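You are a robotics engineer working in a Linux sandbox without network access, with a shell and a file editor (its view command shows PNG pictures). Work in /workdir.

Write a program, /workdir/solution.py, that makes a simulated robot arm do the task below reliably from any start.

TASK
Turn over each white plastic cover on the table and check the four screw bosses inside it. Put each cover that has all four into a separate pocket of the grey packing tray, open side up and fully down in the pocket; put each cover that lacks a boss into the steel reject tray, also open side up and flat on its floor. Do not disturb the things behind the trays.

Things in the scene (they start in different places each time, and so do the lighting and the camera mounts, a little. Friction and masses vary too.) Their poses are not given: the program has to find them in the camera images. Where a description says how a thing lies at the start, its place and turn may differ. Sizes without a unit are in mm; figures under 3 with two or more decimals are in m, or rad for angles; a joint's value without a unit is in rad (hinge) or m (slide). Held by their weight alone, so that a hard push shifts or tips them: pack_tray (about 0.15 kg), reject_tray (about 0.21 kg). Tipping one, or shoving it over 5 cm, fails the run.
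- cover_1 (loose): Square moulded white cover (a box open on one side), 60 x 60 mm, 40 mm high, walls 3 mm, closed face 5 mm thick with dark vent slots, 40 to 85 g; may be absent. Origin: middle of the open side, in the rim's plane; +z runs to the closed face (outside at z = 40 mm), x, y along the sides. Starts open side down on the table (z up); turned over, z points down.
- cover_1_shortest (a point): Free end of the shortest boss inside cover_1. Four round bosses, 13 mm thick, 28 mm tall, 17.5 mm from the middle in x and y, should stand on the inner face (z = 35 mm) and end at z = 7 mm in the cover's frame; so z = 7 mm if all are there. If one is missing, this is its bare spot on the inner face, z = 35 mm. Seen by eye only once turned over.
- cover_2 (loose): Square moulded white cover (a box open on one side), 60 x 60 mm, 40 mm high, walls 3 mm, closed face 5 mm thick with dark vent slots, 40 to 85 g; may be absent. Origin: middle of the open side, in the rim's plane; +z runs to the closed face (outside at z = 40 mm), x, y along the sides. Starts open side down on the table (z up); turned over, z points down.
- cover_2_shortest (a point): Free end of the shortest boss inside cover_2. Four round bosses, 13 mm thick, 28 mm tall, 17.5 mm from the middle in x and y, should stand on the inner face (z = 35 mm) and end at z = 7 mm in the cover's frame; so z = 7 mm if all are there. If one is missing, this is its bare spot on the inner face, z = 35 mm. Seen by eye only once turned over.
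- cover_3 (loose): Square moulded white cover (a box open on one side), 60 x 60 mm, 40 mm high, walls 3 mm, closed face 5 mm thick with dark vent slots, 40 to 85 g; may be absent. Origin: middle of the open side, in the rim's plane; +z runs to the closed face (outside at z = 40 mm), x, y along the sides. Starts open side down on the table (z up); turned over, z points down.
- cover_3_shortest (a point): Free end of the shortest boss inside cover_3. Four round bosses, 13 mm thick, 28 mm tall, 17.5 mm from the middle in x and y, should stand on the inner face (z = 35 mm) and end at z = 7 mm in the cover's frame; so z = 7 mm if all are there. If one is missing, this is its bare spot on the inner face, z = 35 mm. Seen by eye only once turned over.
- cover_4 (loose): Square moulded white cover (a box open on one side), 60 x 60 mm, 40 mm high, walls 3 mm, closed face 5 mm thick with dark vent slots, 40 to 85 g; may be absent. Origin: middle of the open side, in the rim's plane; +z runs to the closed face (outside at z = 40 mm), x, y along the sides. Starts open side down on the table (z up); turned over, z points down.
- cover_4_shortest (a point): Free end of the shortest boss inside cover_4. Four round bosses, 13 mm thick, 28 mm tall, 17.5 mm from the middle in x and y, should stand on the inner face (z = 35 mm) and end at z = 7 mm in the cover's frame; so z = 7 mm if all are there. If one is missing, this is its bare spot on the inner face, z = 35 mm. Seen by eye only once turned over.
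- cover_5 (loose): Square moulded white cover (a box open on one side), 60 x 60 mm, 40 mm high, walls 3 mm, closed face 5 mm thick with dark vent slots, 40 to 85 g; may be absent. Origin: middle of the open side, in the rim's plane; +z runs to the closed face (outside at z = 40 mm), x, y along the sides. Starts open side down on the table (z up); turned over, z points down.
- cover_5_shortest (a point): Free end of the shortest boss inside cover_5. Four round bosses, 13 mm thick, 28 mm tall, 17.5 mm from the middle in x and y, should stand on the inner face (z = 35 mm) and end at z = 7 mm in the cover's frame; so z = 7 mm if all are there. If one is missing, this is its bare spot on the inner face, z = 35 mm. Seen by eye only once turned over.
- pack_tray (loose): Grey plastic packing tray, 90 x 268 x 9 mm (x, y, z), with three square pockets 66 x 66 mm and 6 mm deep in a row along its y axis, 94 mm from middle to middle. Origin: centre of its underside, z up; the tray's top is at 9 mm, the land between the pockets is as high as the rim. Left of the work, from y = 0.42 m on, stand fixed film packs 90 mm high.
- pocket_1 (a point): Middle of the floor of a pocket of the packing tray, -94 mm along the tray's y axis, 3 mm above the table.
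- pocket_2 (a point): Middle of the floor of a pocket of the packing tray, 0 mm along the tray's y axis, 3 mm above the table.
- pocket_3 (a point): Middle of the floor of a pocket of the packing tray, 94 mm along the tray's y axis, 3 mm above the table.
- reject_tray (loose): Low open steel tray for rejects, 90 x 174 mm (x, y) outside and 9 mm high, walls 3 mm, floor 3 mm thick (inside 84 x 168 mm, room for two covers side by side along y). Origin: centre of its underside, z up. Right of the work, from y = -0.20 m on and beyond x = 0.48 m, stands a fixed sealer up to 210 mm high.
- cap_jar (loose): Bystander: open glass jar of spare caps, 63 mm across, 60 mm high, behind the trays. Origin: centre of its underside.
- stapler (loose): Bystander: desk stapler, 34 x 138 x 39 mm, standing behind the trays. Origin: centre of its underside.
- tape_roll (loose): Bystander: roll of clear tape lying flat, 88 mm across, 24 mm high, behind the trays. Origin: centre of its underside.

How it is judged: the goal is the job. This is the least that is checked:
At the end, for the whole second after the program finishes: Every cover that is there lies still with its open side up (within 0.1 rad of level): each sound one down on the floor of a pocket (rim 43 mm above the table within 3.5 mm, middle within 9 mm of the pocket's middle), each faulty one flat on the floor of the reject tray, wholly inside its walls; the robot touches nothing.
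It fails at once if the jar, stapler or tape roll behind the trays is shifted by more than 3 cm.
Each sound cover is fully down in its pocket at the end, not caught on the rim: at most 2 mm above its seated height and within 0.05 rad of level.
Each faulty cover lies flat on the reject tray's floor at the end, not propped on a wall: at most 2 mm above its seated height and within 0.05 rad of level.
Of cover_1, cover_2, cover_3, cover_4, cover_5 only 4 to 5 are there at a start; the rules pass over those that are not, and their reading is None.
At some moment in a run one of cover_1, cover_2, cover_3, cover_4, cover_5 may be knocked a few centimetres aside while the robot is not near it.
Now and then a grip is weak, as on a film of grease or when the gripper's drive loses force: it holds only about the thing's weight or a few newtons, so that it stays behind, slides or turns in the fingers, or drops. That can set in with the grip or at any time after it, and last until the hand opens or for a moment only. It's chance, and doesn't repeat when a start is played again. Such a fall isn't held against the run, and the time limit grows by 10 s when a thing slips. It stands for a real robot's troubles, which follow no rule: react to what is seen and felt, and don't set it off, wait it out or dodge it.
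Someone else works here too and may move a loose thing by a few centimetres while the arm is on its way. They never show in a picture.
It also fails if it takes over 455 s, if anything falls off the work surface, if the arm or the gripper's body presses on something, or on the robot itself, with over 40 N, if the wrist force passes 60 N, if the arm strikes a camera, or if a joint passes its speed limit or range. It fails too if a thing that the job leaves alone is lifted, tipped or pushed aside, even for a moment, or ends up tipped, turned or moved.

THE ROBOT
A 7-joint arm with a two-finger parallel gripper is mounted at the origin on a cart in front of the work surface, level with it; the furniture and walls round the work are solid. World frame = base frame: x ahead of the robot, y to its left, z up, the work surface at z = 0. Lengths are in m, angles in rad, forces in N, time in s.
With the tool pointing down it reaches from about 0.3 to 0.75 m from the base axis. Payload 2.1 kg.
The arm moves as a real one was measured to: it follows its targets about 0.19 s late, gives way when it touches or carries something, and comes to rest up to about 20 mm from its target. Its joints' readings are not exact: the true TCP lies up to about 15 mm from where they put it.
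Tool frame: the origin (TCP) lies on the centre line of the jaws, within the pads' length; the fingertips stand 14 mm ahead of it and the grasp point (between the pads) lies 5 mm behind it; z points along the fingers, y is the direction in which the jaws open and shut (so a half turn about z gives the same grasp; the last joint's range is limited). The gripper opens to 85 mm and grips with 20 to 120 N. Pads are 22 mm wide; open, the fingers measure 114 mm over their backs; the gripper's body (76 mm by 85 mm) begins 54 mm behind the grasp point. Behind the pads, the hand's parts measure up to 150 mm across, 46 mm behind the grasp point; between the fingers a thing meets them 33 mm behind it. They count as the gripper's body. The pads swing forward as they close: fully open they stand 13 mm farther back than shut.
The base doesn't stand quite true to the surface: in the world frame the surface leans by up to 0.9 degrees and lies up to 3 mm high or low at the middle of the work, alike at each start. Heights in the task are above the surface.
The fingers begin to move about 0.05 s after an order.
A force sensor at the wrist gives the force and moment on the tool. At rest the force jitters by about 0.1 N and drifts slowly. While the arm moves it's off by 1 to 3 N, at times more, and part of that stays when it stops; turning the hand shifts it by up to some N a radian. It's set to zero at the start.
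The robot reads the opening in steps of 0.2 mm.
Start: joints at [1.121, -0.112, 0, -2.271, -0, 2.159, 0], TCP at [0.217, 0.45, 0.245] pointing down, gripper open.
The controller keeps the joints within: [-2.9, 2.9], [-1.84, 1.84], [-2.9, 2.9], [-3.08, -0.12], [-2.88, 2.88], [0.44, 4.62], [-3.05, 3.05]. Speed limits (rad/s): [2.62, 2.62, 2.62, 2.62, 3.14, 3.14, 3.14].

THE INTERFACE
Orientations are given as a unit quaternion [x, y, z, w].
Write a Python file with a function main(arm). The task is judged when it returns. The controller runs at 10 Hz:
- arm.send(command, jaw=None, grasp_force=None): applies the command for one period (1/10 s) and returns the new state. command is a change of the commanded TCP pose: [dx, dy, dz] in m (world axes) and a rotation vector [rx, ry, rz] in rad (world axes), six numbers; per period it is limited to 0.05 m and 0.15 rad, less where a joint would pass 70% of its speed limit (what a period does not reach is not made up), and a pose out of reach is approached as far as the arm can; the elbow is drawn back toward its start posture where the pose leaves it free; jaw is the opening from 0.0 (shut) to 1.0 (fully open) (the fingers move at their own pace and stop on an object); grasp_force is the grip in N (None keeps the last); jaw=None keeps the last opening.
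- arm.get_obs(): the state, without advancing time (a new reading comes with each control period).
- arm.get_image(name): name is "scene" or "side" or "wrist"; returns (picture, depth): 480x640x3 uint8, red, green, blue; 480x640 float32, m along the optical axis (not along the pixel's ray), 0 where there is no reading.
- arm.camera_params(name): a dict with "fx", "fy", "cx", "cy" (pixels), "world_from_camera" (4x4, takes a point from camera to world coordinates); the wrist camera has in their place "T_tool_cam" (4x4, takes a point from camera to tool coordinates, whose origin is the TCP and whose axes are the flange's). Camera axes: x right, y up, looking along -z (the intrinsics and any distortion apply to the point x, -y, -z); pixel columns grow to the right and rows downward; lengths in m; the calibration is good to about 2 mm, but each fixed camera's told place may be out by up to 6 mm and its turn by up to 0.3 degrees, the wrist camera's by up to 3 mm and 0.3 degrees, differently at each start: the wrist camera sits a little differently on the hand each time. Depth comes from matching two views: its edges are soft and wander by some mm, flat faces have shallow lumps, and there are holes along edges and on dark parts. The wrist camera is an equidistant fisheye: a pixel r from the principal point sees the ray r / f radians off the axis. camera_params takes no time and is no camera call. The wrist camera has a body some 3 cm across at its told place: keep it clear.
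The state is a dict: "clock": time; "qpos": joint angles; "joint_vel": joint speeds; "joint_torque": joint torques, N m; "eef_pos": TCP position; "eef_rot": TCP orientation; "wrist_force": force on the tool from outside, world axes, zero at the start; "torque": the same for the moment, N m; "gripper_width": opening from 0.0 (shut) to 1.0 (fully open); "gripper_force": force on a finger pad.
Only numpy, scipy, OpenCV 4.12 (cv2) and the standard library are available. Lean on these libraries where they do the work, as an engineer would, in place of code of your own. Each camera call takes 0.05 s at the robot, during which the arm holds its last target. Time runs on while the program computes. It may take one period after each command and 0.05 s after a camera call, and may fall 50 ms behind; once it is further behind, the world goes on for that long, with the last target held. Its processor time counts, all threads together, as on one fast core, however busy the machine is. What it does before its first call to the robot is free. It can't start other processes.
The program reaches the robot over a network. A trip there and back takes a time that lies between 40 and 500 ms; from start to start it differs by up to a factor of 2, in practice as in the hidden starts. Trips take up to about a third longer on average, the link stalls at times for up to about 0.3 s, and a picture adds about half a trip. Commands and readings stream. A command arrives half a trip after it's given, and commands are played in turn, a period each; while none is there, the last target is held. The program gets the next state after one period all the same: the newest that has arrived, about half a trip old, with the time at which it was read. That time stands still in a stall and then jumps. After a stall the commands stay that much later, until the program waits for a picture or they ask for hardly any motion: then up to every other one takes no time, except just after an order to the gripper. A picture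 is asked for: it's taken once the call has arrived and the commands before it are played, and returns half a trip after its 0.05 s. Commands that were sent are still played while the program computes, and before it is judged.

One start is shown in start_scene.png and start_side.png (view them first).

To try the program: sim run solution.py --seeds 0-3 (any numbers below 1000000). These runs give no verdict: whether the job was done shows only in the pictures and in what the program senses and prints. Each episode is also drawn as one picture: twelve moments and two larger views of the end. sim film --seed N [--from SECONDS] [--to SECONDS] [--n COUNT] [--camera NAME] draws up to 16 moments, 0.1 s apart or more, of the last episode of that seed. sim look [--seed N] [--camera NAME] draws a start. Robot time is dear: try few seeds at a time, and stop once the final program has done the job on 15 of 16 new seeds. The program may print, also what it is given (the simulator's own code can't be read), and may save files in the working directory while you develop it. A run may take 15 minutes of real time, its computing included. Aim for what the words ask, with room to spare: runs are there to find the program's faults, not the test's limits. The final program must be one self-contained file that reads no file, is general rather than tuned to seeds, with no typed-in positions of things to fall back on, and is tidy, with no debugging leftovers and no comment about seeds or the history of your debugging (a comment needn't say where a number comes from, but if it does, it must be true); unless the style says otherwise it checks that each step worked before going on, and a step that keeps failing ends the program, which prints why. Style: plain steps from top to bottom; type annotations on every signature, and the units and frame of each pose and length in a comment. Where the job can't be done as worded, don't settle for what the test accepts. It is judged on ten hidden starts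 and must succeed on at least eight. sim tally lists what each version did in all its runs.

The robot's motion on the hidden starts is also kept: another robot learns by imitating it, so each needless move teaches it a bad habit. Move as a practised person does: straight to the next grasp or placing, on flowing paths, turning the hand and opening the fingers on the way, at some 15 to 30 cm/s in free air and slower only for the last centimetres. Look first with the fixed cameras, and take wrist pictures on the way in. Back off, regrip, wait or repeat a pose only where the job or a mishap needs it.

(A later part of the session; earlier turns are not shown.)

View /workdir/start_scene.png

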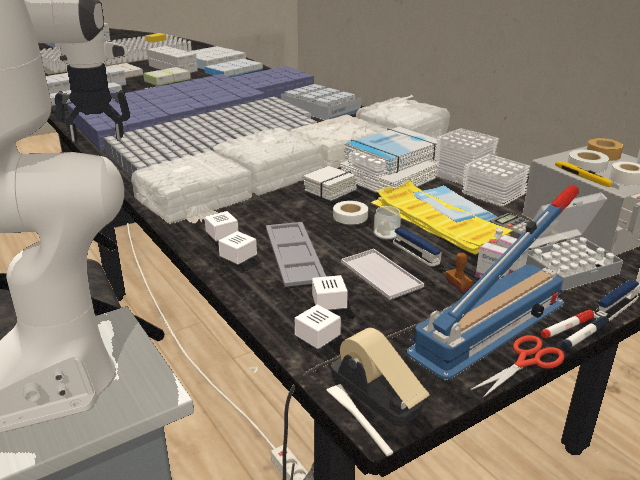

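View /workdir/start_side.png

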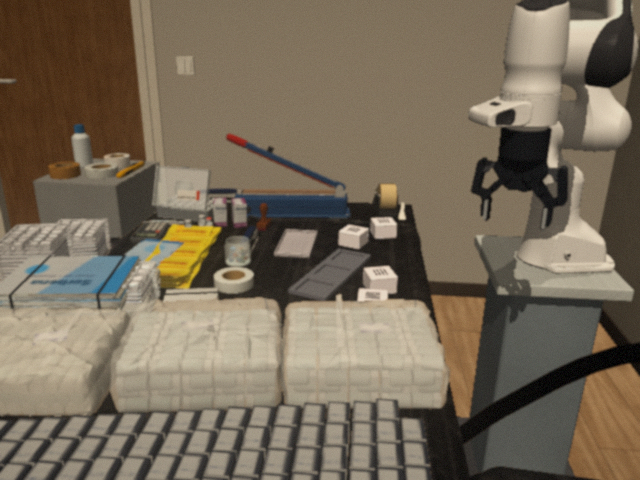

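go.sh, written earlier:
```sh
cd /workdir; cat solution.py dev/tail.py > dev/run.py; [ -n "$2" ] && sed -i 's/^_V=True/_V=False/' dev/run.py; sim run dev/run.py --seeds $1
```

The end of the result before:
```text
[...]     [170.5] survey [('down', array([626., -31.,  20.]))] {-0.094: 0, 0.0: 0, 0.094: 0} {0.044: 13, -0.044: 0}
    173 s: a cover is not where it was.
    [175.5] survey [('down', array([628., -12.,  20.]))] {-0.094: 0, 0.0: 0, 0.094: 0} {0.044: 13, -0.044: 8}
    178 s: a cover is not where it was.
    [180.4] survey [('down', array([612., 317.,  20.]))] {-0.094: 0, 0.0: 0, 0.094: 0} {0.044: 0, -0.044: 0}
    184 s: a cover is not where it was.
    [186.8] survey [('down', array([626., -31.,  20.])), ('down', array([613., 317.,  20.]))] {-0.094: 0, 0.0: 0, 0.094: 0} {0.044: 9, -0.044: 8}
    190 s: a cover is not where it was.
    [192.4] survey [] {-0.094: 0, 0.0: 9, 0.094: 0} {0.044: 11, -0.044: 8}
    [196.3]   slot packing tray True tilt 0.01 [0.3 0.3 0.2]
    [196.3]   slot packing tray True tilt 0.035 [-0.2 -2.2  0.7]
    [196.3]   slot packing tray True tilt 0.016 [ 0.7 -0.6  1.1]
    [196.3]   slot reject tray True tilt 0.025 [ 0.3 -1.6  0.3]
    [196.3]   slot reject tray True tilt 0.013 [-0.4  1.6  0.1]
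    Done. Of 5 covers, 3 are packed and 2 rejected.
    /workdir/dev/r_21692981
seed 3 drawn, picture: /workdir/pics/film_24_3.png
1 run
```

```bash
cd /workdir && cat -n solution.py | sed -n 1,620p
```

```bash
cd /workdir && cat dev/go.sh dev/tail.py dev/rp.py dev/ld.py dev/ed.py; ls dev | head -80; sim tally
```

```text
     1	"""Turn each cover over, check its bosses, and put it into the packing tray or the reject tray.
     2	
     3	A cover is turned over in two quarter turns about the jaws' axis. The leaning hand takes it, leans
     4	the other way and stands it on its side. The hand swings back, looks into the open side, takes the
     5	cover again and makes the second quarter turn on the way to the tray.
     6	
     7	Lengths are in m, angles in rad, forces in N, times in s. A pose is a 4x4 matrix. Frames:
     8	  arm frame    the robot's base frame.
     9	  table frame  the arm frame, levelled on the table top as last seen: z is the height above it.
    10	               All points and poses are in this frame unless a comment names another.
    11	  tool frame   origin at the TCP, z along the fingers, y along the jaws' travel, camera toward -x.
    12	  cover frame  origin in the middle of the cover's outer box, z toward its closed face.
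    13	  tray frame   origin in the middle of the tray's underside, y along its length, z up.
    14	The hand's "heading" is the bearing of the tool's x axis. Its "lean" is its angle from upright,
    15	positive toward the heading, which brings the camera to the top.
    16	"""
    17	from collections import deque
    18	from contextlib import suppress
    19	from dataclasses import dataclass, field, replace
    20	from itertools import product
    21	from math import cos, sin
    22	from typing import Any, Callable, Iterator, Optional, Sequence
    23	
    24	import cv2
    25	import numpy as np
    26	from scipy import ndimage
    27	from scipy.optimize import least_squares
    28	from scipy.spatial import cKDTree
    29	from scipy.spatial.transform import Rotation
    30	
    31	Array = np.ndarray
    32	
    33	# The things (m, each in its own frame).
    34	COVER_HALF = np.array([0.030, 0.030, 0.020])
    35	CAVITY_HALF = 0.027
    36	INNER_FACE_Z = 0.015
    37	BOSS_END_Z = -0.013
    38	BOSS_OFFSET = 0.0175
    39	BOSS_RADIUS = 0.0065
    40	TRAY_HEIGHT = 0.009
    41	TRAY_FLOOR = 0.003
    42	
    43	# Where covers and trays are looked for (m, table frame): x and y of the low and the high corner.
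    44	WORK_LOW = np.array([0.28, -0.19])
    45	WORK_HIGH = np.array([0.75, 0.42])
    46	BYSTANDERS_X = 0.69  # m: what stands beyond this at the start is left alone
    47	# The grid that maps the things round the work (m, table frame).
    48	GRID_CORNER = np.array([0.20, -0.48, 0.0])
    49	GRID_CELL = 0.01
    50	GRID_SHAPE = (76, 116, 32)
    51	
    52	# The arm: modified Denavit-Hartenberg rows (a in m, d in m, alpha in rad) and joints in rad.
    53	LINKS = [(0.0, 0.333, 0.0), (0.0, 0.0, -np.pi / 2), (0.0, 0.316, np.pi / 2),
    54	         (0.0825, 0.0, np.pi / 2), (-0.0825, 0.384, -np.pi / 2), (0.0, 0.0, np.pi / 2),
    55	         (0.088, 0.0, np.pi / 2)]
    56	TOOL_LENGTH = 0.2664  # m, from the last joint's frame to the TCP
    57	START_JOINTS = np.array([1.121, -0.112, 0.0, -2.271, 0.0, 2.159, 0.0])
    58	ELBOW_PULL = np.array([0.0, 1.0, 1.0, 1.0, 1.0, 1.0, 0.0]) * 0.06  # toward the start, per period
    59	# Inside the true limits, short of a stretched or swung-out elbow and of a flipped wrist.
    60	JOINTS_LOW = np.array([-2.7, -1.7, -0.55, -2.95, -1.6, 0.6, -2.9])
    61	JOINTS_HIGH = np.array([2.7, 1.7, 0.55, -0.6, 1.6, 3.0, 2.9])
    62	# True joints less their readings (rad), from a fit to wrist pictures of the table.
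    63	JOINT_OFFSETS = np.array([0.0, 0.0106, 0.0017, 0.0049, 0.0117, -0.0107, -0.0028])
    64	# How the arm gives way, from fits to logged moves.
    65	JOINT_STIFFNESS = np.diag([40.0, 30.0, 50.0, 25.0, 35.0, 25.0, 10.0])    # N m / rad
    66	TOOL_STIFFNESS = np.diag([240.0] * 3 + [5.5] * 3)                        # N / m and N m / rad
    67	JOINT_FRICTION = np.array([0.6, 0.5, 0.6, 0.85, 0.7, 0.8, 0.33])         # N m
    68	JOINT_BIAS = np.array([-0.6, 0.0, 0.55, -0.36, -0.25, -0.3, 0.03])       # N m
    69	SAG_FORCE = 2.6                                                          # N, down at the TCP
    70	
    71	# Moving and gripping.
    72	PERIOD = 0.1            # s
    73	FREE_SPEED = 0.25       # m/s
    74	LIFT_SPEED = 0.14       # m/s
    75	NEAR_SPEED = 0.08       # m/s
    76	TOUCH_SPEED = 0.03      # m/s
    77	TURN_SPEED = 1.25       # rad/s
    78	JAW_TRAVEL = 0.085      # m
    79	JAW_OPEN = 0.080        # m, on the way to a cover
    80	JAW_NARROW = 0.073      # m, to let go, and on the way to a cover in a tight place
    81	GRIP_FORCE = 50.0       # N
    82	BUMP_FORCE = 15.0       # N
    83	GRIP_BACK = 0.006       # m, from a cover's middle back along the fingers to the TCP
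    84	LOOK_BACK = 0.070       # m, from a grasp back along the fingers to where the picture is taken
    85	HOVER = 0.058           # m, from a cover's resting place up to where the picture is taken
    86	PEEK = (0.035, 0.028)   # m, how far it then stands back and aside, to see past it into a tray
    87	STEER_MOST = np.array([0.003] * 3 + [0.03] * 3)  # m, rad: the most error that is steered on
    88	MOST_MISHAPS = 12
    89	MOST_GRIPS = 26
    90	TIME_LIMIT = 440.0      # s
    91	
    92	UP = np.array([0.0, 0.0, 1.0])
    93	
    94	
    95	class Mishap(Exception):
    96	    """A step did not work; another look and another try may mend it."""
    97	
    98	
    99	# ---------------------------------------------------------------------------------------------
   100	# Geometry
   101	# ---------------------------------------------------------------------------------------------
   102	
   103	def make_pose(rotation: Array, position: Sequence[float]) -> Array:
   104	    """Pose from a 3x3 rotation and a position (m)."""
   105	    pose = np.eye(4)
   106	    pose[:3, :3], pose[:3, 3] = rotation, position
   107	    return pose
   108	
   109	
   110	def turn(axis: Array, angle: float) -> Array:
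   111	    """3x3 rotation by `angle` (rad) about the unit vector `axis`."""
   112	    return cv2.Rodrigues(axis * angle)[0]
   113	
   114	
   115	def nudged(pose: Array, twist: Array) -> Array:
   116	    """`pose` shifted by twist[:3] (m) and turned by twist[3:] (rad), both in its parent's axes."""
   117	    return make_pose(turn(twist[3:], 1.0) @ pose[:3, :3], pose[:3, 3] + twist[:3])
   118	
   119	
   120	def twist_between(start: Array, end: Array) -> Array:
   121	    """The twist (m, rad) that nudges pose `start` to pose `end`."""
   122	    rotation = cv2.Rodrigues(end[:3, :3] @ start[:3, :3].T)[0]
   123	    return np.concatenate([end[:3, 3] - start[:3, 3], rotation.ravel()])
   124	
   125	
   126	def shifted(pose: Array, shift: Array) -> Array:
   127	    """`pose` moved by `shift` (m, its parent's axes)."""
   128	    return make_pose(pose[:3, :3], pose[:3, 3] + shift)
   129	
   130	
   131	def to_parent(pose: Array, points: Array) -> Array:
   132	    """Points (m) given in the frame of `pose`, in its parent frame. Takes a stack of poses too."""
   133	    return points @ np.swapaxes(pose[..., :3, :3], -1, -2) + pose[..., None, :3, 3]
   134	
   135	
   136	def to_local(pose: Array, points: Array) -> Array:
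   137	    """Points (m) given in the parent frame, in the frame of `pose`. Takes a stack of poses too."""
   138	    return (points - pose[..., None, :3, 3]) @ pose[..., :3, :3]
   139	
   140	
   141	def length(vectors: Array) -> Array:
   142	    """Length of each vector along the last axis."""
   143	    return np.sqrt(np.einsum("...i,...i", vectors, vectors))
   144	
   145	
   146	def prism_distance(*excesses: Array) -> Array:
   147	    """Signed distance (m) to a box or cylinder, from how far a point is out along each axis (m)."""
   148	    outside = np.sqrt(sum(np.maximum(excess, 0.0) ** 2 for excess in excesses))
   149	    return outside + np.minimum(np.maximum.reduce(excesses), 0.0)
   150	
   151	
   152	def box_distance(points: Array, half: Array) -> Array:
   153	    """Signed distance (m) from points to the box of half sizes `half` (m) round their origin."""
   154	    return prism_distance(*(np.abs(points[..., i]) - half[i] for i in range(3)))
   155	
   156	
   157	def facing(cover: Array) -> str:
   158	    """Where the open side of a cover at this pose faces: "down", "side" or "up"."""
   159	    return "down" if cover[2, 2] > 0.7 else "up" if cover[2, 2] < -0.7 else "side"
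   160	
   161	
   162	def tilt(cover: Array) -> float:
   163	    """Angle (rad) by which a cover at this pose is off lying flat on one of its faces."""
   164	    return float(np.arccos(min(1.0, np.abs(cover[2, :3]).max())))
   165	
   166	
   167	def nearest_axis(pose: Array, direction: Array) -> Array:
   168	    """The axis of `pose`, either way round, that is nearest to `direction` (parent's axes)."""
   169	    along = direction @ pose[:3, :3]
   170	    index = np.abs(along).argmax()
   171	    return pose[:3, index] * np.sign(along[index])
   172	
   173	
   174	def upright_axes(jaws: Array, up: Array) -> Array:
   175	    """3x3 rotation of a hand that points against `up`, with its y axis along `jaws`."""
   176	    return np.column_stack([np.cross(up, jaws), jaws, -up])
   177	
   178	
   179	def hand_coordinates(pose: Array) -> Array:
   180	    """A tool pose as x, y, z (m), heading, lean and roll (rad).
   181	
   182	    The heading is within half a turn of the bearing from the base, as the last joint needs.
   183	    """
   184	    heading, lean, roll = Rotation.from_matrix(pose[:3, :3] * [1, -1, -1]).as_euler("ZYX")
   185	    bearing = np.arctan2(pose[1, 3], pose[0, 3])
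   186	    heading = bearing + (heading - bearing + np.pi) % (2 * np.pi) - np.pi
   187	    return np.array([*pose[:3, 3], heading, lean, roll])
   188	
   189	
   190	def hand_poses(coordinates: Array) -> Array:
   191	    """A stack of tool poses from rows of hand coordinates (m, rad)."""
   192	    poses = np.tile(np.eye(4), (len(coordinates), 1, 1))
   193	    poses[:, :3, :3] = Rotation.from_euler("ZYX", coordinates[:, 3:]).as_matrix() * [1, -1, -1]
   194	    poses[:, :3, 3] = coordinates[:, :3]
   195	    return poses
   196	
   197	
   198	def backed_off(tool: Array, distance: float) -> Array:
   199	    """A tool pose drawn back along the fingers by `distance` (m)."""
   200	    return shifted(tool, -distance * tool[:3, 2])
   201	
   202	
   203	@dataclass
   204	class Tray:
   205	    """A tray with its places for covers."""
   206	    name: str
   207	    half: Array                 # half width and half length (m)
   208	    hollow_half: Array          # the same for each of its hollows (m)
   209	    hollows: Sequence[float]    # middle of each hollow (m, y in the tray frame)
   210	    slots: Sequence[float]      # middle of each place for a cover (m, y in the tray frame)
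   211	    play: float                 # how far off its place a cover may be let down (m)
   212	    pose: Array = field(default_factory=lambda: np.eye(4))
   213	    # For each slot that holds a finished cover: how far off the slot it lies (m, tray frame).
   214	    filled: dict[float, Array] = field(default_factory=dict)
   215	
   216	    def seat(self, slot: float) -> Array:
   217	        """Pose of a cover that lies open side up at a slot."""
   218	        return self.pose @ make_pose(np.diag([1, -1, -1]), [0.0, slot, TRAY_FLOOR + COVER_HALF[2]])
   219	
   220	    def cover_at(self, slot: float) -> Array:
   221	        """Pose of the finished cover at a slot."""
   222	        return shifted(self.seat(slot), self.pose[:3, :3] @ self.filled[slot])
   223	
   224	    def slot_near(self, cover: Array) -> Optional[float]:
   225	        """The slot that a cover at this pose is at or nearly at, if any."""
   226	        return next((slot for slot in self.slots
   227	                     if length(cover[:2, 3] - self.seat(slot)[:2, 3]) < 0.016), None)
   228	
   229	    def seats(self, cover: Array, slack: float = 1.0) -> bool:
   230	        """Whether a cover at this pose lies at a slot, open side up and flat on the floor."""
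   231	        return (self.slot_near(cover) is not None and facing(cover) == "up"
   232	                and tilt(cover) < 0.04 * slack
   233	                and abs(cover[2, 3] - TRAY_FLOOR - COVER_HALF[2]) < 0.0017 * slack)
   234	
   235	    def note_finished(self, cover: Array) -> None:
   236	        """Record a finished cover at this pose; an offset within the cameras' error is none."""
   237	        slot = self.slot_near(cover)
   238	        offset = (to_local(self.pose, cover[None, :3, 3])[0] - [0.0, slot, 0.0]) * [1, 1, 0]
   239	        self.filled[slot] = offset * (length(offset) > 0.008)
   240	
   241	    def slab_distance(self, points: Array) -> Array:
   242	        """Signed distance (m) from points (m, tray frame) to the tray's outer box."""
   243	        return box_distance(points, np.append(self.half, TRAY_HEIGHT))
   244	
   245	    def covers_distance(self, points: Array) -> Array:
   246	        """Signed distance (m) from points (m, tray frame) to the closed faces of its covers."""
   247	        half = np.append(COVER_HALF[:2], TRAY_FLOOR + COVER_HALF[2] - INNER_FACE_Z)
   248	        distances = [box_distance(points - offset - [0.0, slot, 0.0], half)
   249	                     for slot, offset in self.filled.items()]
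   250	        return np.minimum.reduce([np.ones(points.shape[:-1]), *distances])
   251	
   252	    def surface_distance(self, points: Array) -> Array:
   253	        """Signed distance (m) from points (m, tray frame) to the tray or the table round it."""
   254	        along = np.minimum.reduce([np.abs(points[..., 1] - y) for y in self.hollows])
   255	        hollow = prism_distance(np.abs(points[..., 0]) - self.hollow_half[0],
   256	                                along - self.hollow_half[1], TRAY_FLOOR - points[..., 2])
   257	        return np.minimum(np.maximum(self.slab_distance(points), -hollow), points[..., 2])
   258	
   259	
   260	# ---------------------------------------------------------------------------------------------
   261	# Seeing
   262	# ---------------------------------------------------------------------------------------------
   263	
   264	@dataclass
   265	class View:
   266	    """One picture as a cloud of points."""
   267	    points: Array   # (n, 3), m, table frame
   268	    shade: Array    # (n,), brightness as a multiple of the table's
   269	    eye: Array      # the camera's place (m, table frame)
   270	    noise: float    # how far a point may lie off its surface (m)
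   271	
   272	    def white_points(self, lowest: float) -> Array:
   273	        """The points (m) bright enough for a cover, from height `lowest` (m) up."""
   274	        return self.points[(self.shade > 1.7) & (self.points[:, 2] > lowest)]
   275	
   276	
   277	def in_work_area(points: Array) -> Array:
   278	    """Which of the points (m) lie over the work area."""
   279	    return ((points[:, :2] > WORK_LOW) & (points[:, :2] < WORK_HIGH)).all(axis=1)
   280	
   281	
   282	def thinned(points: Array, count: int) -> Array:
< truncated lines 283-376 >
...(lambda p: cover_misfit(p, many, view.eye), guess, range(6), 1.5 * view.noise)
   377	        score = agreement(cover_misfit(pose, many, view.eye), 2.5 * view.noise)
   378	        score -= seen_through(view, pose)
   379	        if score > best_score:
   380	            best, best_score = pose, float(score)
   381	        if score > 0.8:
   382	            break
   383	        rough[guesses[:, :3, 2] @ guess[:3, 2] > 0.9] = -1.0
   384	    return best, best_score
   385	
   386	
   387	def resting_poses(middle: Array, floor: float) -> Array:
   388	    """A stack of poses: every way a cover can rest at height `floor` (m) near `middle` (m, x, y)."""
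   389	    angles = [(yaw, pitch) for pitch, span in ((0, 90), (180, 90), (90, 360))
   390	              for yaw in range(0, span, 15)]
   391	    rotations = Rotation.from_euler("ZY", angles, degrees=True).as_matrix()
   392	    shifts = np.array(list(product(np.linspace(-0.014, 0.014, 5), repeat=2)))
   393	    poses = np.tile(np.eye(4), (len(rotations), len(shifts), 1, 1))
   394	    poses[..., :3, :3] = rotations[:, None]
   395	    poses[..., :2, 3] = middle + shifts
   396	    poses[..., 2, 3] = floor + (np.abs(rotations[:, 2]) @ COVER_HALF)[:, None]
   397	    return poses.reshape(-1, 4, 4)
   398	
   399	
   400	def one_per_cell(points: Array, cell: float) -> Array:
   401	    """One of the points (m) from each cube of side `cell` (m), so that near faces don't outweigh."""
   402	    keys = np.floor(points / cell).astype(np.int64) @ [1 << 24, 1 << 12, 1]
   403	    return points[np.unique(keys, return_index=True)[1]]
   404	
   405	
   406	def covers_among(view: View, points: Array) -> Iterator[Array]:
   407	    """The pose of each cover that these white points (m) of the view show."""
   408	    points = one_per_cell(points[in_work_area(points) & (points[:, 2] < 0.105)], 0.004)
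   409	    while len(points) > 100:
   410	        tree, seeds = cKDTree(points[:, :2]), thinned(points[:, :2], 150)
   411	        counts = tree.query_ball_point(seeds, 0.035, return_length=True)
   412	        if counts.max() < 100:
   413	            return
   414	        middle = seeds[counts.argmax()]
   415	        for _ in range(3):
   416	            near = tree.query_ball_point(middle, 0.045, return_sorted=True)
   417	            middle = np.percentile(points[near, :2], [3, 97], axis=0).mean(axis=0)
   418	        heap = points[near]
   419	        floor = 2 * COVER_HALF[2] if np.percentile(heap[:, 2], 90) > 0.075 else 0.0
   420	        cover, score = fit_cover(view, heap[heap[:, 2] > floor], resting_poses(middle, floor))
   421	        used = box_distance(to_local(cover, points), COVER_HALF) < 0.003 + 4 * view.noise
   422	        # Near the other white things round the work, it takes a fuller view to be sure.
   423	        enough = 100 if (cover[:2, 3] < WORK_HIGH - 0.05).all() else 220
   424	        sunk = cover[2, 3] < np.abs(cover[2, :3]) @ COVER_HALF - 0.012
   425	        if score > 0.55 and used.sum() >= enough and not sunk and in_work_area(cover[None, :3, 3]):
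   426	            yield cover
   427	        else:
   428	            used[near] = True
   429	        points = points[~used]
   430	
   431	
   432	def held_cover(view: View, tool: Array, expected: Array) -> Array:
   433	    """Pose (tool frame) of the cover in the hand at pose `tool`; it may have slid or turned."""
   434	    points = view.white_points(0.015)
   435	    local = to_local(tool, points)
   436	    points = points[(np.abs(local[:, 1] - expected[1, 3]) < 0.031) & (length(local) < 0.075)
   437	                    & ((points[:, 2] > 0.047) | (length(local) < 0.045))]
   438	    if len(points) < 200:
   439	        raise Mishap("no cover is to be seen in the hand")
   440	    points = one_per_cell(points, 0.002)
   441	    for steps in (np.linspace(-0.008, 0.008, 3), np.linspace(-0.032, 0.032, 9)):
   442	        guesses = [nudged(expected, np.array([x, 0.0, z, 0.0, angle, 0.0]))
   443	                   for x, z, angle in product(steps, steps, np.radians(range(0, 360, 15)))]
   444	        cover, score = fit_cover(view, points, tool @ np.array(guesses))
   445	        if score > 0.8:
   446	            break
   447	    if score < 0.55:
   448	        raise Mishap("the cover in the hand can't be made out")
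   449	    return np.linalg.inv(tool) @ cover
   450	
   451	
   452	def has_all_bosses(view: View, cover: Array) -> Optional[bool]:
   453	    """Whether the cover at this pose has its four bosses; None if the view can't tell."""
   454	    eye = to_local(cover, view.eye[None])
   455	    if -eye[0, 2] < 0.7 * length(eye[0]):
   456	        return None
   457	    local = to_local(cover, view.points[length(view.points - cover[:3, 3]) < 0.06])
   458	    crossings = ray_crossings(local, eye, BOSS_END_Z)
   459	    found = []
   460	    for boss in product((-BOSS_OFFSET, BOSS_OFFSET), repeat=2):
   461	        beyond_end = local[length(crossings - boss) < BOSS_RADIUS - 0.001, 2] - BOSS_END_Z
   462	        at_end, past_end = (np.abs(beyond_end) < 0.004).sum(), (beyond_end > 0.008).sum()
   463	        if past_end > max(8, 4 * at_end):
   464	            return False
   465	        found.append(at_end > max(8, past_end))
   466	    return True if all(found) else None
   467	
   468	
   469	def find_tray(view: View, tray: Tray, yaws: Array, likely: Callable[[Array], Array]) -> Array:
   470	    """Pose of a tray as a light rectangle on the dark table.
   471	
   472	    It is turned by one of `yaws` (rad); `likely` weighs places (m) for its middle, from 0 to 1.
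   473	    """
   474	    cell, size, middle = 0.004, 201, (WORK_LOW + WORK_HIGH) / 2  # m, cells, m
   475	    low = (np.abs(view.points[:, 2]) < 0.016) & in_work_area(view.points)
   476	    places = (ray_crossings(view.points[low], view.eye, 0.005) - middle) / cell + size / 2
   477	    votes = np.histogram2d(*places.T, bins=size, range=[(0, size)] * 2,
   478	                           weights=np.clip(2 * (view.shade[low] - 1.7), -1, 1))[0]
   479	    votes = np.clip(votes, -1, 1).astype(np.float32)
   480	    grid = np.dstack([*(np.indices((size, size)) - size // 2) * cell, np.zeros((size, size))])
   481	    cells = np.round(2 * tray.half[::-1] / cell).astype(int) | 1
   482	    best_score, best = 0.0, None
   483	    for yaw in yaws:
   484	        warp = cv2.getRotationMatrix2D((size // 2, size // 2), -np.degrees(yaw), 1.0)
   485	        turned = cv2.warpAffine(votes, warp, (size, size))
   486	        inner, outer = (cv2.boxFilter(turned, -1, tuple(map(int, cells + rim)), normalize=False,
   487	                                      borderType=cv2.BORDER_CONSTANT) for rim in (0, 6))
   488	        scores = (2 * inner - outer) / cells.prod()
   489	        better = scores > max(best_score, 0.15)
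   490	        middles = to_parent(make_pose(turn(UP, yaw), [*middle, 0.0]), grid[better])
   491	        scores = scores[better] * likely(middles)
   492	        if (scores > max(best_score, 0.15)).any():
   493	            best_score, best = scores.max(), make_pose(turn(UP, yaw), middles[scores.argmax()])
   494	    if best is None:
   495	        raise Mishap(f"the {tray.name} is not to be seen")
   496	    return best
   497	
   498	
   499	def refine_tray(view: View, tray: Tray) -> Array:
   500	    """Pose of a tray from its relief in a wrist view; it may be some cm from where it was."""
   501	    points = view.points[np.abs(view.points[:, 2] - 0.0045) < 0.007]
   502	    points = one_per_cell(points[tray.slab_distance(to_local(tray.pose, points)) < 0.045], 0.001)
   503	    # What lies right beside a cover's wall tells nothing of the tray.
   504	    rims = view.white_points(0.025)
   505	    rims = cKDTree(thinned(rims[rims[:, 2] < 0.047], 600)[:, :2])
   506	    points = points[rims.query(points[:, :2], distance_upper_bound=0.005)[0] > 0.005]
   507	    table, floor, walls = (points[np.digitize(points[:, 2], [0.0016, 0.0055]) == i] for i in range(3))
   508	    if len(walls) < 50:
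   509	        raise Mishap(f"the {tray.name} is not under the hand")
   510	    table = table[cKDTree(walls).query(table, distance_upper_bound=0.025)[0] < 0.025]
   511	    few = np.vstack([thinned(walls, 90), thinned(floor, 40), thinned(table, 50)])
   512	    many = np.vstack([thinned(walls, 1300), thinned(floor, 700), thinned(table, 700)])
   513	    shifts = np.array(list(product(np.linspace(-0.048, 0.048, 17), repeat=2)))
   514	    guesses = np.array([[nudged(tray.pose, np.append(np.zeros(5), yaw))] * len(shifts)
   515	                        for yaw in np.linspace(-0.24, 0.24, 7)])
   516	    guesses[..., :2, 3] += shifts
   517	    guesses = guesses.reshape(-1, 4, 4)
   518	    local = to_local(guesses, few)
   519	    rough = agreement(np.minimum(tray.surface_distance(local), tray.covers_distance(local)), 0.0035)
   520	    rough -= 0.5 * length(guesses[:, :3, 3] - tray.pose[:3, 3])
   521	    pose = guesses[rough.argmax()]
   522	    for _ in range(2):
   523	        local = to_local(pose, many)
   524	        own = many[(tray.slab_distance(local) < 0.012) & (tray.covers_distance(local) > 0.003)]
   525	        if len(own) > 200:
   526	            pose = fit_pose(lambda p: tray.surface_distance(to_local(p, own)), pose, (0, 1, 5),
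   527	                            1.5 * view.noise)
   528	    if len(own) <= 200 or agreement(tray.surface_distance(to_local(pose, own)), 2.5 * view.noise) < 0.8:
   529	        raise Mishap(f"the {tray.name} does not match what the wrist camera sees")
   530	    return pose
   531	
   532	
   533	# ---------------------------------------------------------------------------------------------
   534	# The arm
   535	# ---------------------------------------------------------------------------------------------
   536	
   537	def link_poses(joints: Array) -> Array:
   538	    """Poses (arm frame) of the seven joints' frames and of the tool, at these joints (rad)."""
   539	    poses, pose = np.empty((8, 4, 4)), np.eye(4)
   540	    for i, (a, d, alpha) in enumerate(LINKS):
   541	        c, s, ca, sa = cos(joints[i]), sin(joints[i]), cos(alpha), sin(alpha)
   542	        pose = poses[i] = pose @ np.array([[c, -s, 0.0, a], [s * ca, c * ca, -sa, -d * sa],
   543	                                           [s * sa, c * sa, ca, d * ca], [0.0, 0.0, 0.0, 1.0]])
   544	    poses[7] = backed_off(pose, -TOOL_LENGTH)
   545	    return poses
   546	
   547	
   548	def jacobian(links: Array) -> Array:
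   549	    """The tool's twist (m, rad; arm axes) per rad of each joint, from the links' poses."""
   550	    axes = links[:7, :3, 2]
   551	    return np.vstack([np.cross(axes, links[7, :3, 3] - links[:7, :3, 3]).T, axes.T])
   552	
   553	
   554	def follow(joints: Array, tool: Array, periods: float = 1.0) -> Array:
   555	    """The joints (rad) that the controller comes to in `periods` for a tool pose (arm frame)."""
   556	    pull = periods * ELBOW_PULL * (START_JOINTS - joints)
   557	    for _ in range(2):
   558	        links = link_poses(joints)
   559	        matrix = jacobian(links)
   560	        wanted = twist_between(links[7], tool) - matrix @ pull
   561	        change = pull + matrix.T @ np.linalg.solve(matrix @ matrix.T + 1e-4 * np.eye(6), wanted)
   562	        joints, pull = joints + change, np.zeros(7)
   563	    return joints
   564	
   565	
   566	class Hand:
   567	    """Moves the tool along smooth paths, works the jaws and takes pictures."""
   568	
   569	    def __init__(self, arm: Any) -> None:
   570	        self.arm = arm
   571	        self.state = arm.get_obs()
   572	        self.forces = deque([self.state["wrist_force"]], maxlen=7)  # N, the last readings
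   573	        self.joints = START_JOINTS + JOINT_OFFSETS  # rad, as foreseen for `goal`
   574	        self.goal = link_poses(self.joints)[7]     # arm frame: where the tool is to be
   575	        self.sent = link_poses(START_JOINTS)[7]    # arm frame: the controller's target
   576	        self.sliding = np.zeros(7)                 # from -1 to 1: which way each joint last moved
   577	        self.trim = np.zeros(6)                    # m, rad: makes up for motion that was lost
   578	        self.plumb: Optional[Array] = None         # table frame: a pose to keep right above
   579	        self.steering = np.zeros(6)                # m, rad: what keeps the tool above `plumb`
   580	        self.level = np.eye(4)                     # arm frame to table frame
   581	        self.offset = np.zeros(3)                  # m, wrist camera's places to the fixed camera's
   582	        self.jaw = JAW_TRAVEL                      # m, the opening that is asked for
   583	        self.held: Optional[Array] = None          # tool frame: pose of the cover in the hand
   584	
   585	    def reading(self) -> Array:
   586	        """The tool's pose by the joint readings (arm frame)."""
   587	        return link_poses(self.state["qpos"] + JOINT_OFFSETS)[7]
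   588	
   589	    def pose(self) -> Array:
   590	        """Where the tool is (table frame)."""
   591	        return self.level @ self.reading()
   592	
   593	    def opening(self) -> float:
   594	        """The gap between the pads (m)."""
   595	        return self.state["gripper_width"] * JAW_TRAVEL
   596	
   597	    def grips_cover(self) -> bool:
   598	        """Whether the jaws, told to shut, stand as wide as a cover."""
   599	        return self.jaw == 0.0 and abs(self.opening() - 2 * COVER_HALF[0]) < 0.005
   600	
   601	    def step(self, goal: Array) -> None:
   602	        """One period toward `goal` (arm frame), leading it by what friction and sag will take."""
   603	        if self.plumb is None:
   604	            self.steering = 0.8 * self.steering
   605	        elif self.pose()[2, 3] < self.plumb[2, 3] + 0.030:
   606	            off_line = twist_between(self.pose(), self.plumb) * [1, 1, 0, 0, 0, 1]
   607	            self.steering = self.steering + 0.09 * np.clip(off_line, -STEER_MOST, STEER_MOST)
   608	        aim = nudged(goal, self.trim + self.steering)
   609	        joints = follow(self.joints, aim)
   610	        if np.abs(joints - self.joints).max() > 0.14 and length(twist_between(self.goal, goal)) > 0.01:
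   611	            self.step(nudged(self.goal, twist_between(self.goal, goal) / 2))
   612	            self.step(goal)
   613	            return
   614	        self.sliding = np.clip(self.sliding + (joints - self.joints) / 0.002, -1.0, 1.0)
   615	        matrix = jacobian(link_poses(joints))
   616	        stiffness = JOINT_STIFFNESS + matrix.T @ TOOL_STIFFNESS @ matrix
   617	        torques = JOINT_FRICTION * self.sliding + JOINT_BIAS + SAG_FORCE * matrix[2]
   618	        target = nudged(aim, matrix @ (np.linalg.solve(stiffness, torques) - JOINT_OFFSETS))
   619	        self.state = self.arm.send(twist_between(self.sent, target), jaw=self.jaw / JAW_TRAVEL,
   620	                                   grasp_force=GRIP_FORCE)
```

```text
cd /workdir; cat solution.py dev/tail.py > dev/run.py; [ -n "$2" ] && sed -i 's/^_V=True/_V=False/' dev/run.py; sim run dev/run.py --seeds $1

import pickle as _pk, time as _tm
_main=main; _H=[None]; _rec={'pics':[],'steps':[]}
np.set_printoptions(precision=1,suppress=True,linewidth=170)
def _p(*a): print(f"[{_H[0].state['clock']:.1f}]",*a)
def _hc(T): c=hand_coordinates(T);return np.r_[c[:3]*1000,np.degrees(c[3:])].round()
def _tw(t): return np.r_[t[:3]*1000,np.degrees(t[3:])]
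def _wrap(name,after,owner=None):
    f=getattr(owner,name) if owner else globals()[name]
    def g(*a,**k):
        r=f(*a,**k); after(r,*a); return r
    if owner: setattr(owner,name,g)
    else: globals()[name]=g
_wrap('__init__',lambda r,h,a:_H.__setitem__(0,h),Hand)
_wrap('first_survey',lambda w,h:_p('first',[(c[:2,3]*1000).round() for c in w.loose],w.pack.pose[:2,3]*1000,w.reject.pose[:2,3]*1000))
_wrap('survey',lambda r,h,w:_p('survey',[(facing(c),(c[:3,3]*1000).round()) for c in w.loose],{k:round(length(v)*1000) for k,v in w.pack.filled.items()},{k:round(length(v)*1000) for k,v in w.reject.filled.items()}))
_V=True
if _V:
  _wrap('look',lambda r,h:_p(' look',_hc(h.pose()),'err',_tw(twist_between(h.goal,h.reading())),'v',round(float(abs(h.state['joint_vel']).max()),3)),Hand)
  _wrap('align',lambda r,h,v,s,e:_p('  align',(s-e)[:3,3]*1000,'off',h.offset[:2]*1000,'tilt',round(tilt(s),3)),Hand)
  _wrap('set_jaws',lambda r,h,o:_p('  jaws',round(h.opening()*1000,1),round(h.state['gripper_force']),'err',_tw(twist_between(h.goal,h.reading())),'st',_tw(h.steering)[[0,1,5]]),Hand)
  _wrap('held_cover',lambda r,v,T,e:_p('  held',_tw(twist_between(e,r))))
  _wrap('has_all_bosses',lambda r,v,c:r is None or _p('  sound',r))
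  _wrap('seats',lambda r,t,c,*a:facing(c)!='up' or _p('  slot',t.name,r,'tilt',round(tilt(c),3),min((to_local(t.seat(s),c[None,:3,3])[0]*1000 for s in t.slots),key=length)),Tray)
class _Arm:
    def __init__(s,a): s.a=a
    def __getattr__(s,n): return getattr(s.a,n)
    def send(s,c,**k):
        o=s.a.send(c,**k); _rec['steps'].append((o,_H[0].goal,k['jaw'],c)); return o
    def get_image(s,n):
        r=s.a.get_image(n); _rec['pics'].append((n,r,s.a.camera_params(n),s.a.get_obs(),_H[0].offset,_H[0].held)); return r
def main(arm):
    try: _main(_Arm(arm))
    finally:
        n=f'/workdir/dev/r_{int(_tm.time()*1000)%10**8}'; print(n); _pk.dump(_rec['steps'],open(n+'.s','wb'))
        for i in range(0,len(_rec['pics']),10): _pk.dump(_rec['pics'][i:i+10],open(n+'.p%03d'%i,'wb'))
import sys; sys.path.insert(0,'.')
from solution import *
import pickle
np.set_printoptions(precision=1,suppress=True,linewidth=190)
def load(r,t):
    n,ims,par,o,off,held=min((p for p in r['pics']),key=lambda p:abs(p[3]['clock']-t))
    T=link_poses(o['qpos']+JOINT_OFFSETS)[7]
    if n=='scene': return make_view(ims,par,par['world_from_camera'],False)[0],T,held
    v,L=make_view(ims,par,shifted(T@par['T_tool_cam'],off),True);return v,L@shifted(T,off),held
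if __name__=='__main__':
  r=__import__('ld').LD(sys.argv[1])
  for t in sys.argv[2:]:
    v,T,held=load(r,float(t));h=held_cover(v,T,held);print(t,h[:3,3]*1000,np.degrees(Rotation.from_matrix(h[:3,:3]).as_euler('YXZ')),(T@h)[:3,3]*1000,T[:3,3]*1000)
import pickle,glob
def LD(n):
    if n.endswith('.pkl'): return pickle.load(open(n,'rb'))
    return {'steps':pickle.load(open(n+'.s','rb')),'pics':sum((pickle.load(open(f,'rb')) for f in sorted(glob.glob(n+'.p*'))),[])}
s=open('/workdir/solution.py').read()
def rep(a,b):
    global s
    assert s.count(a)>=1,a
    s=s.replace(a,b)
def between(a,b,new):
    global s
    i=s.index(a);j=s.index(b,i);s=s[:i]+new+s[j:]
def save(): open('/workdir/solution.py','w').write(s)
cal.py
cs.py
d.png
e1_1799217614493.pkl
e1_1799217614814.pkl
e2.pkl
ed.py
exp1.py
exp2.py
fr.py
g_1799217275426_679.pkl
g_1799217276118_928.pkl
g_1799217276386_889.pkl
g_1799217276387_7.pkl
g_1799217295872_528.pkl
g_1799217297239_350.pkl
g_1799217300886_460.pkl
g_1799217302425_998.pkl
go.sh
grab.py
kin.py
ld.py
log_0
log_0_30
log_24
log_28
log_30_60
log_48
log_56
log_60_90
log_84
n1.py
n2.py
o.png
o1.png
o3.txt
out1.txt
p1.py
ph.py
pv.py
r_21622727.p000
r_21622727.p010
r_21622727.p020
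r_21622727.s
r_21672132.p000
r_21672132.p010
r_21672132.p020
r_21672132.p030
r_21672132.s
r_21689233.p000
r_21689233.p010
r_21689233.p020
r_21689233.p030
r_21689233.s
r_21692981.p000
r_21692981.p010
r_21692981.p020
r_21692981.p030
r_21692981.p040
r_21692981.s
rp.py
run.py
s.png
steps.py
t1.py
t2.py
t3.py
t4.py
tail.py
tr.py
v1.py
v2.py
v3.py
v4.py
v5.py
v6.py
v7.py
v8.py
viz.py
version 1, dev/grab.py: 8 runs, on seeds 0-7; peak wrist force 0 N, highest fall 0 mm, largest shift of a thing to be left alone 0 mm
version 2, dev/exp1.py: 2 runs, on seeds 0-1; peak wrist force 1 N, highest fall 0 mm, largest shift of a thing to be left alone 0 mm
version 3, dev/exp2.py: 1 runs, on seeds 1; peak wrist force 1 N, highest fall 0 mm, largest shift of a thing to be left alone 0 mm
version 4, dev/run.py: 1 runs, on seeds 0; peak wrist force 9 N, highest fall 0 mm, largest shift of a thing to be left alone 0 mm
version 5, dev/run.py: 1 runs, on seeds 0; peak wrist force 8 N, highest fall 0 mm, largest shift of a thing to be left alone 0 mm
version 6, dev/run.py: 2 runs, on seeds 0-1; peak wrist force 9 N, highest fall 0 mm, largest shift of a thing to be left alone 0 mm
version 7, dev/run.py: 8 runs, on seeds 1-8; peak wrist force 8 N, highest fall 0 mm, largest shift of a thing to be left alone 0 mm
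version 8, dev/run.py: 4 runs, on seeds 3,8-10; peak wrist force 9 N, highest fall 0 mm, largest shift of a thing to be left alone 0 mm
The program as it stands hasn't run.
```

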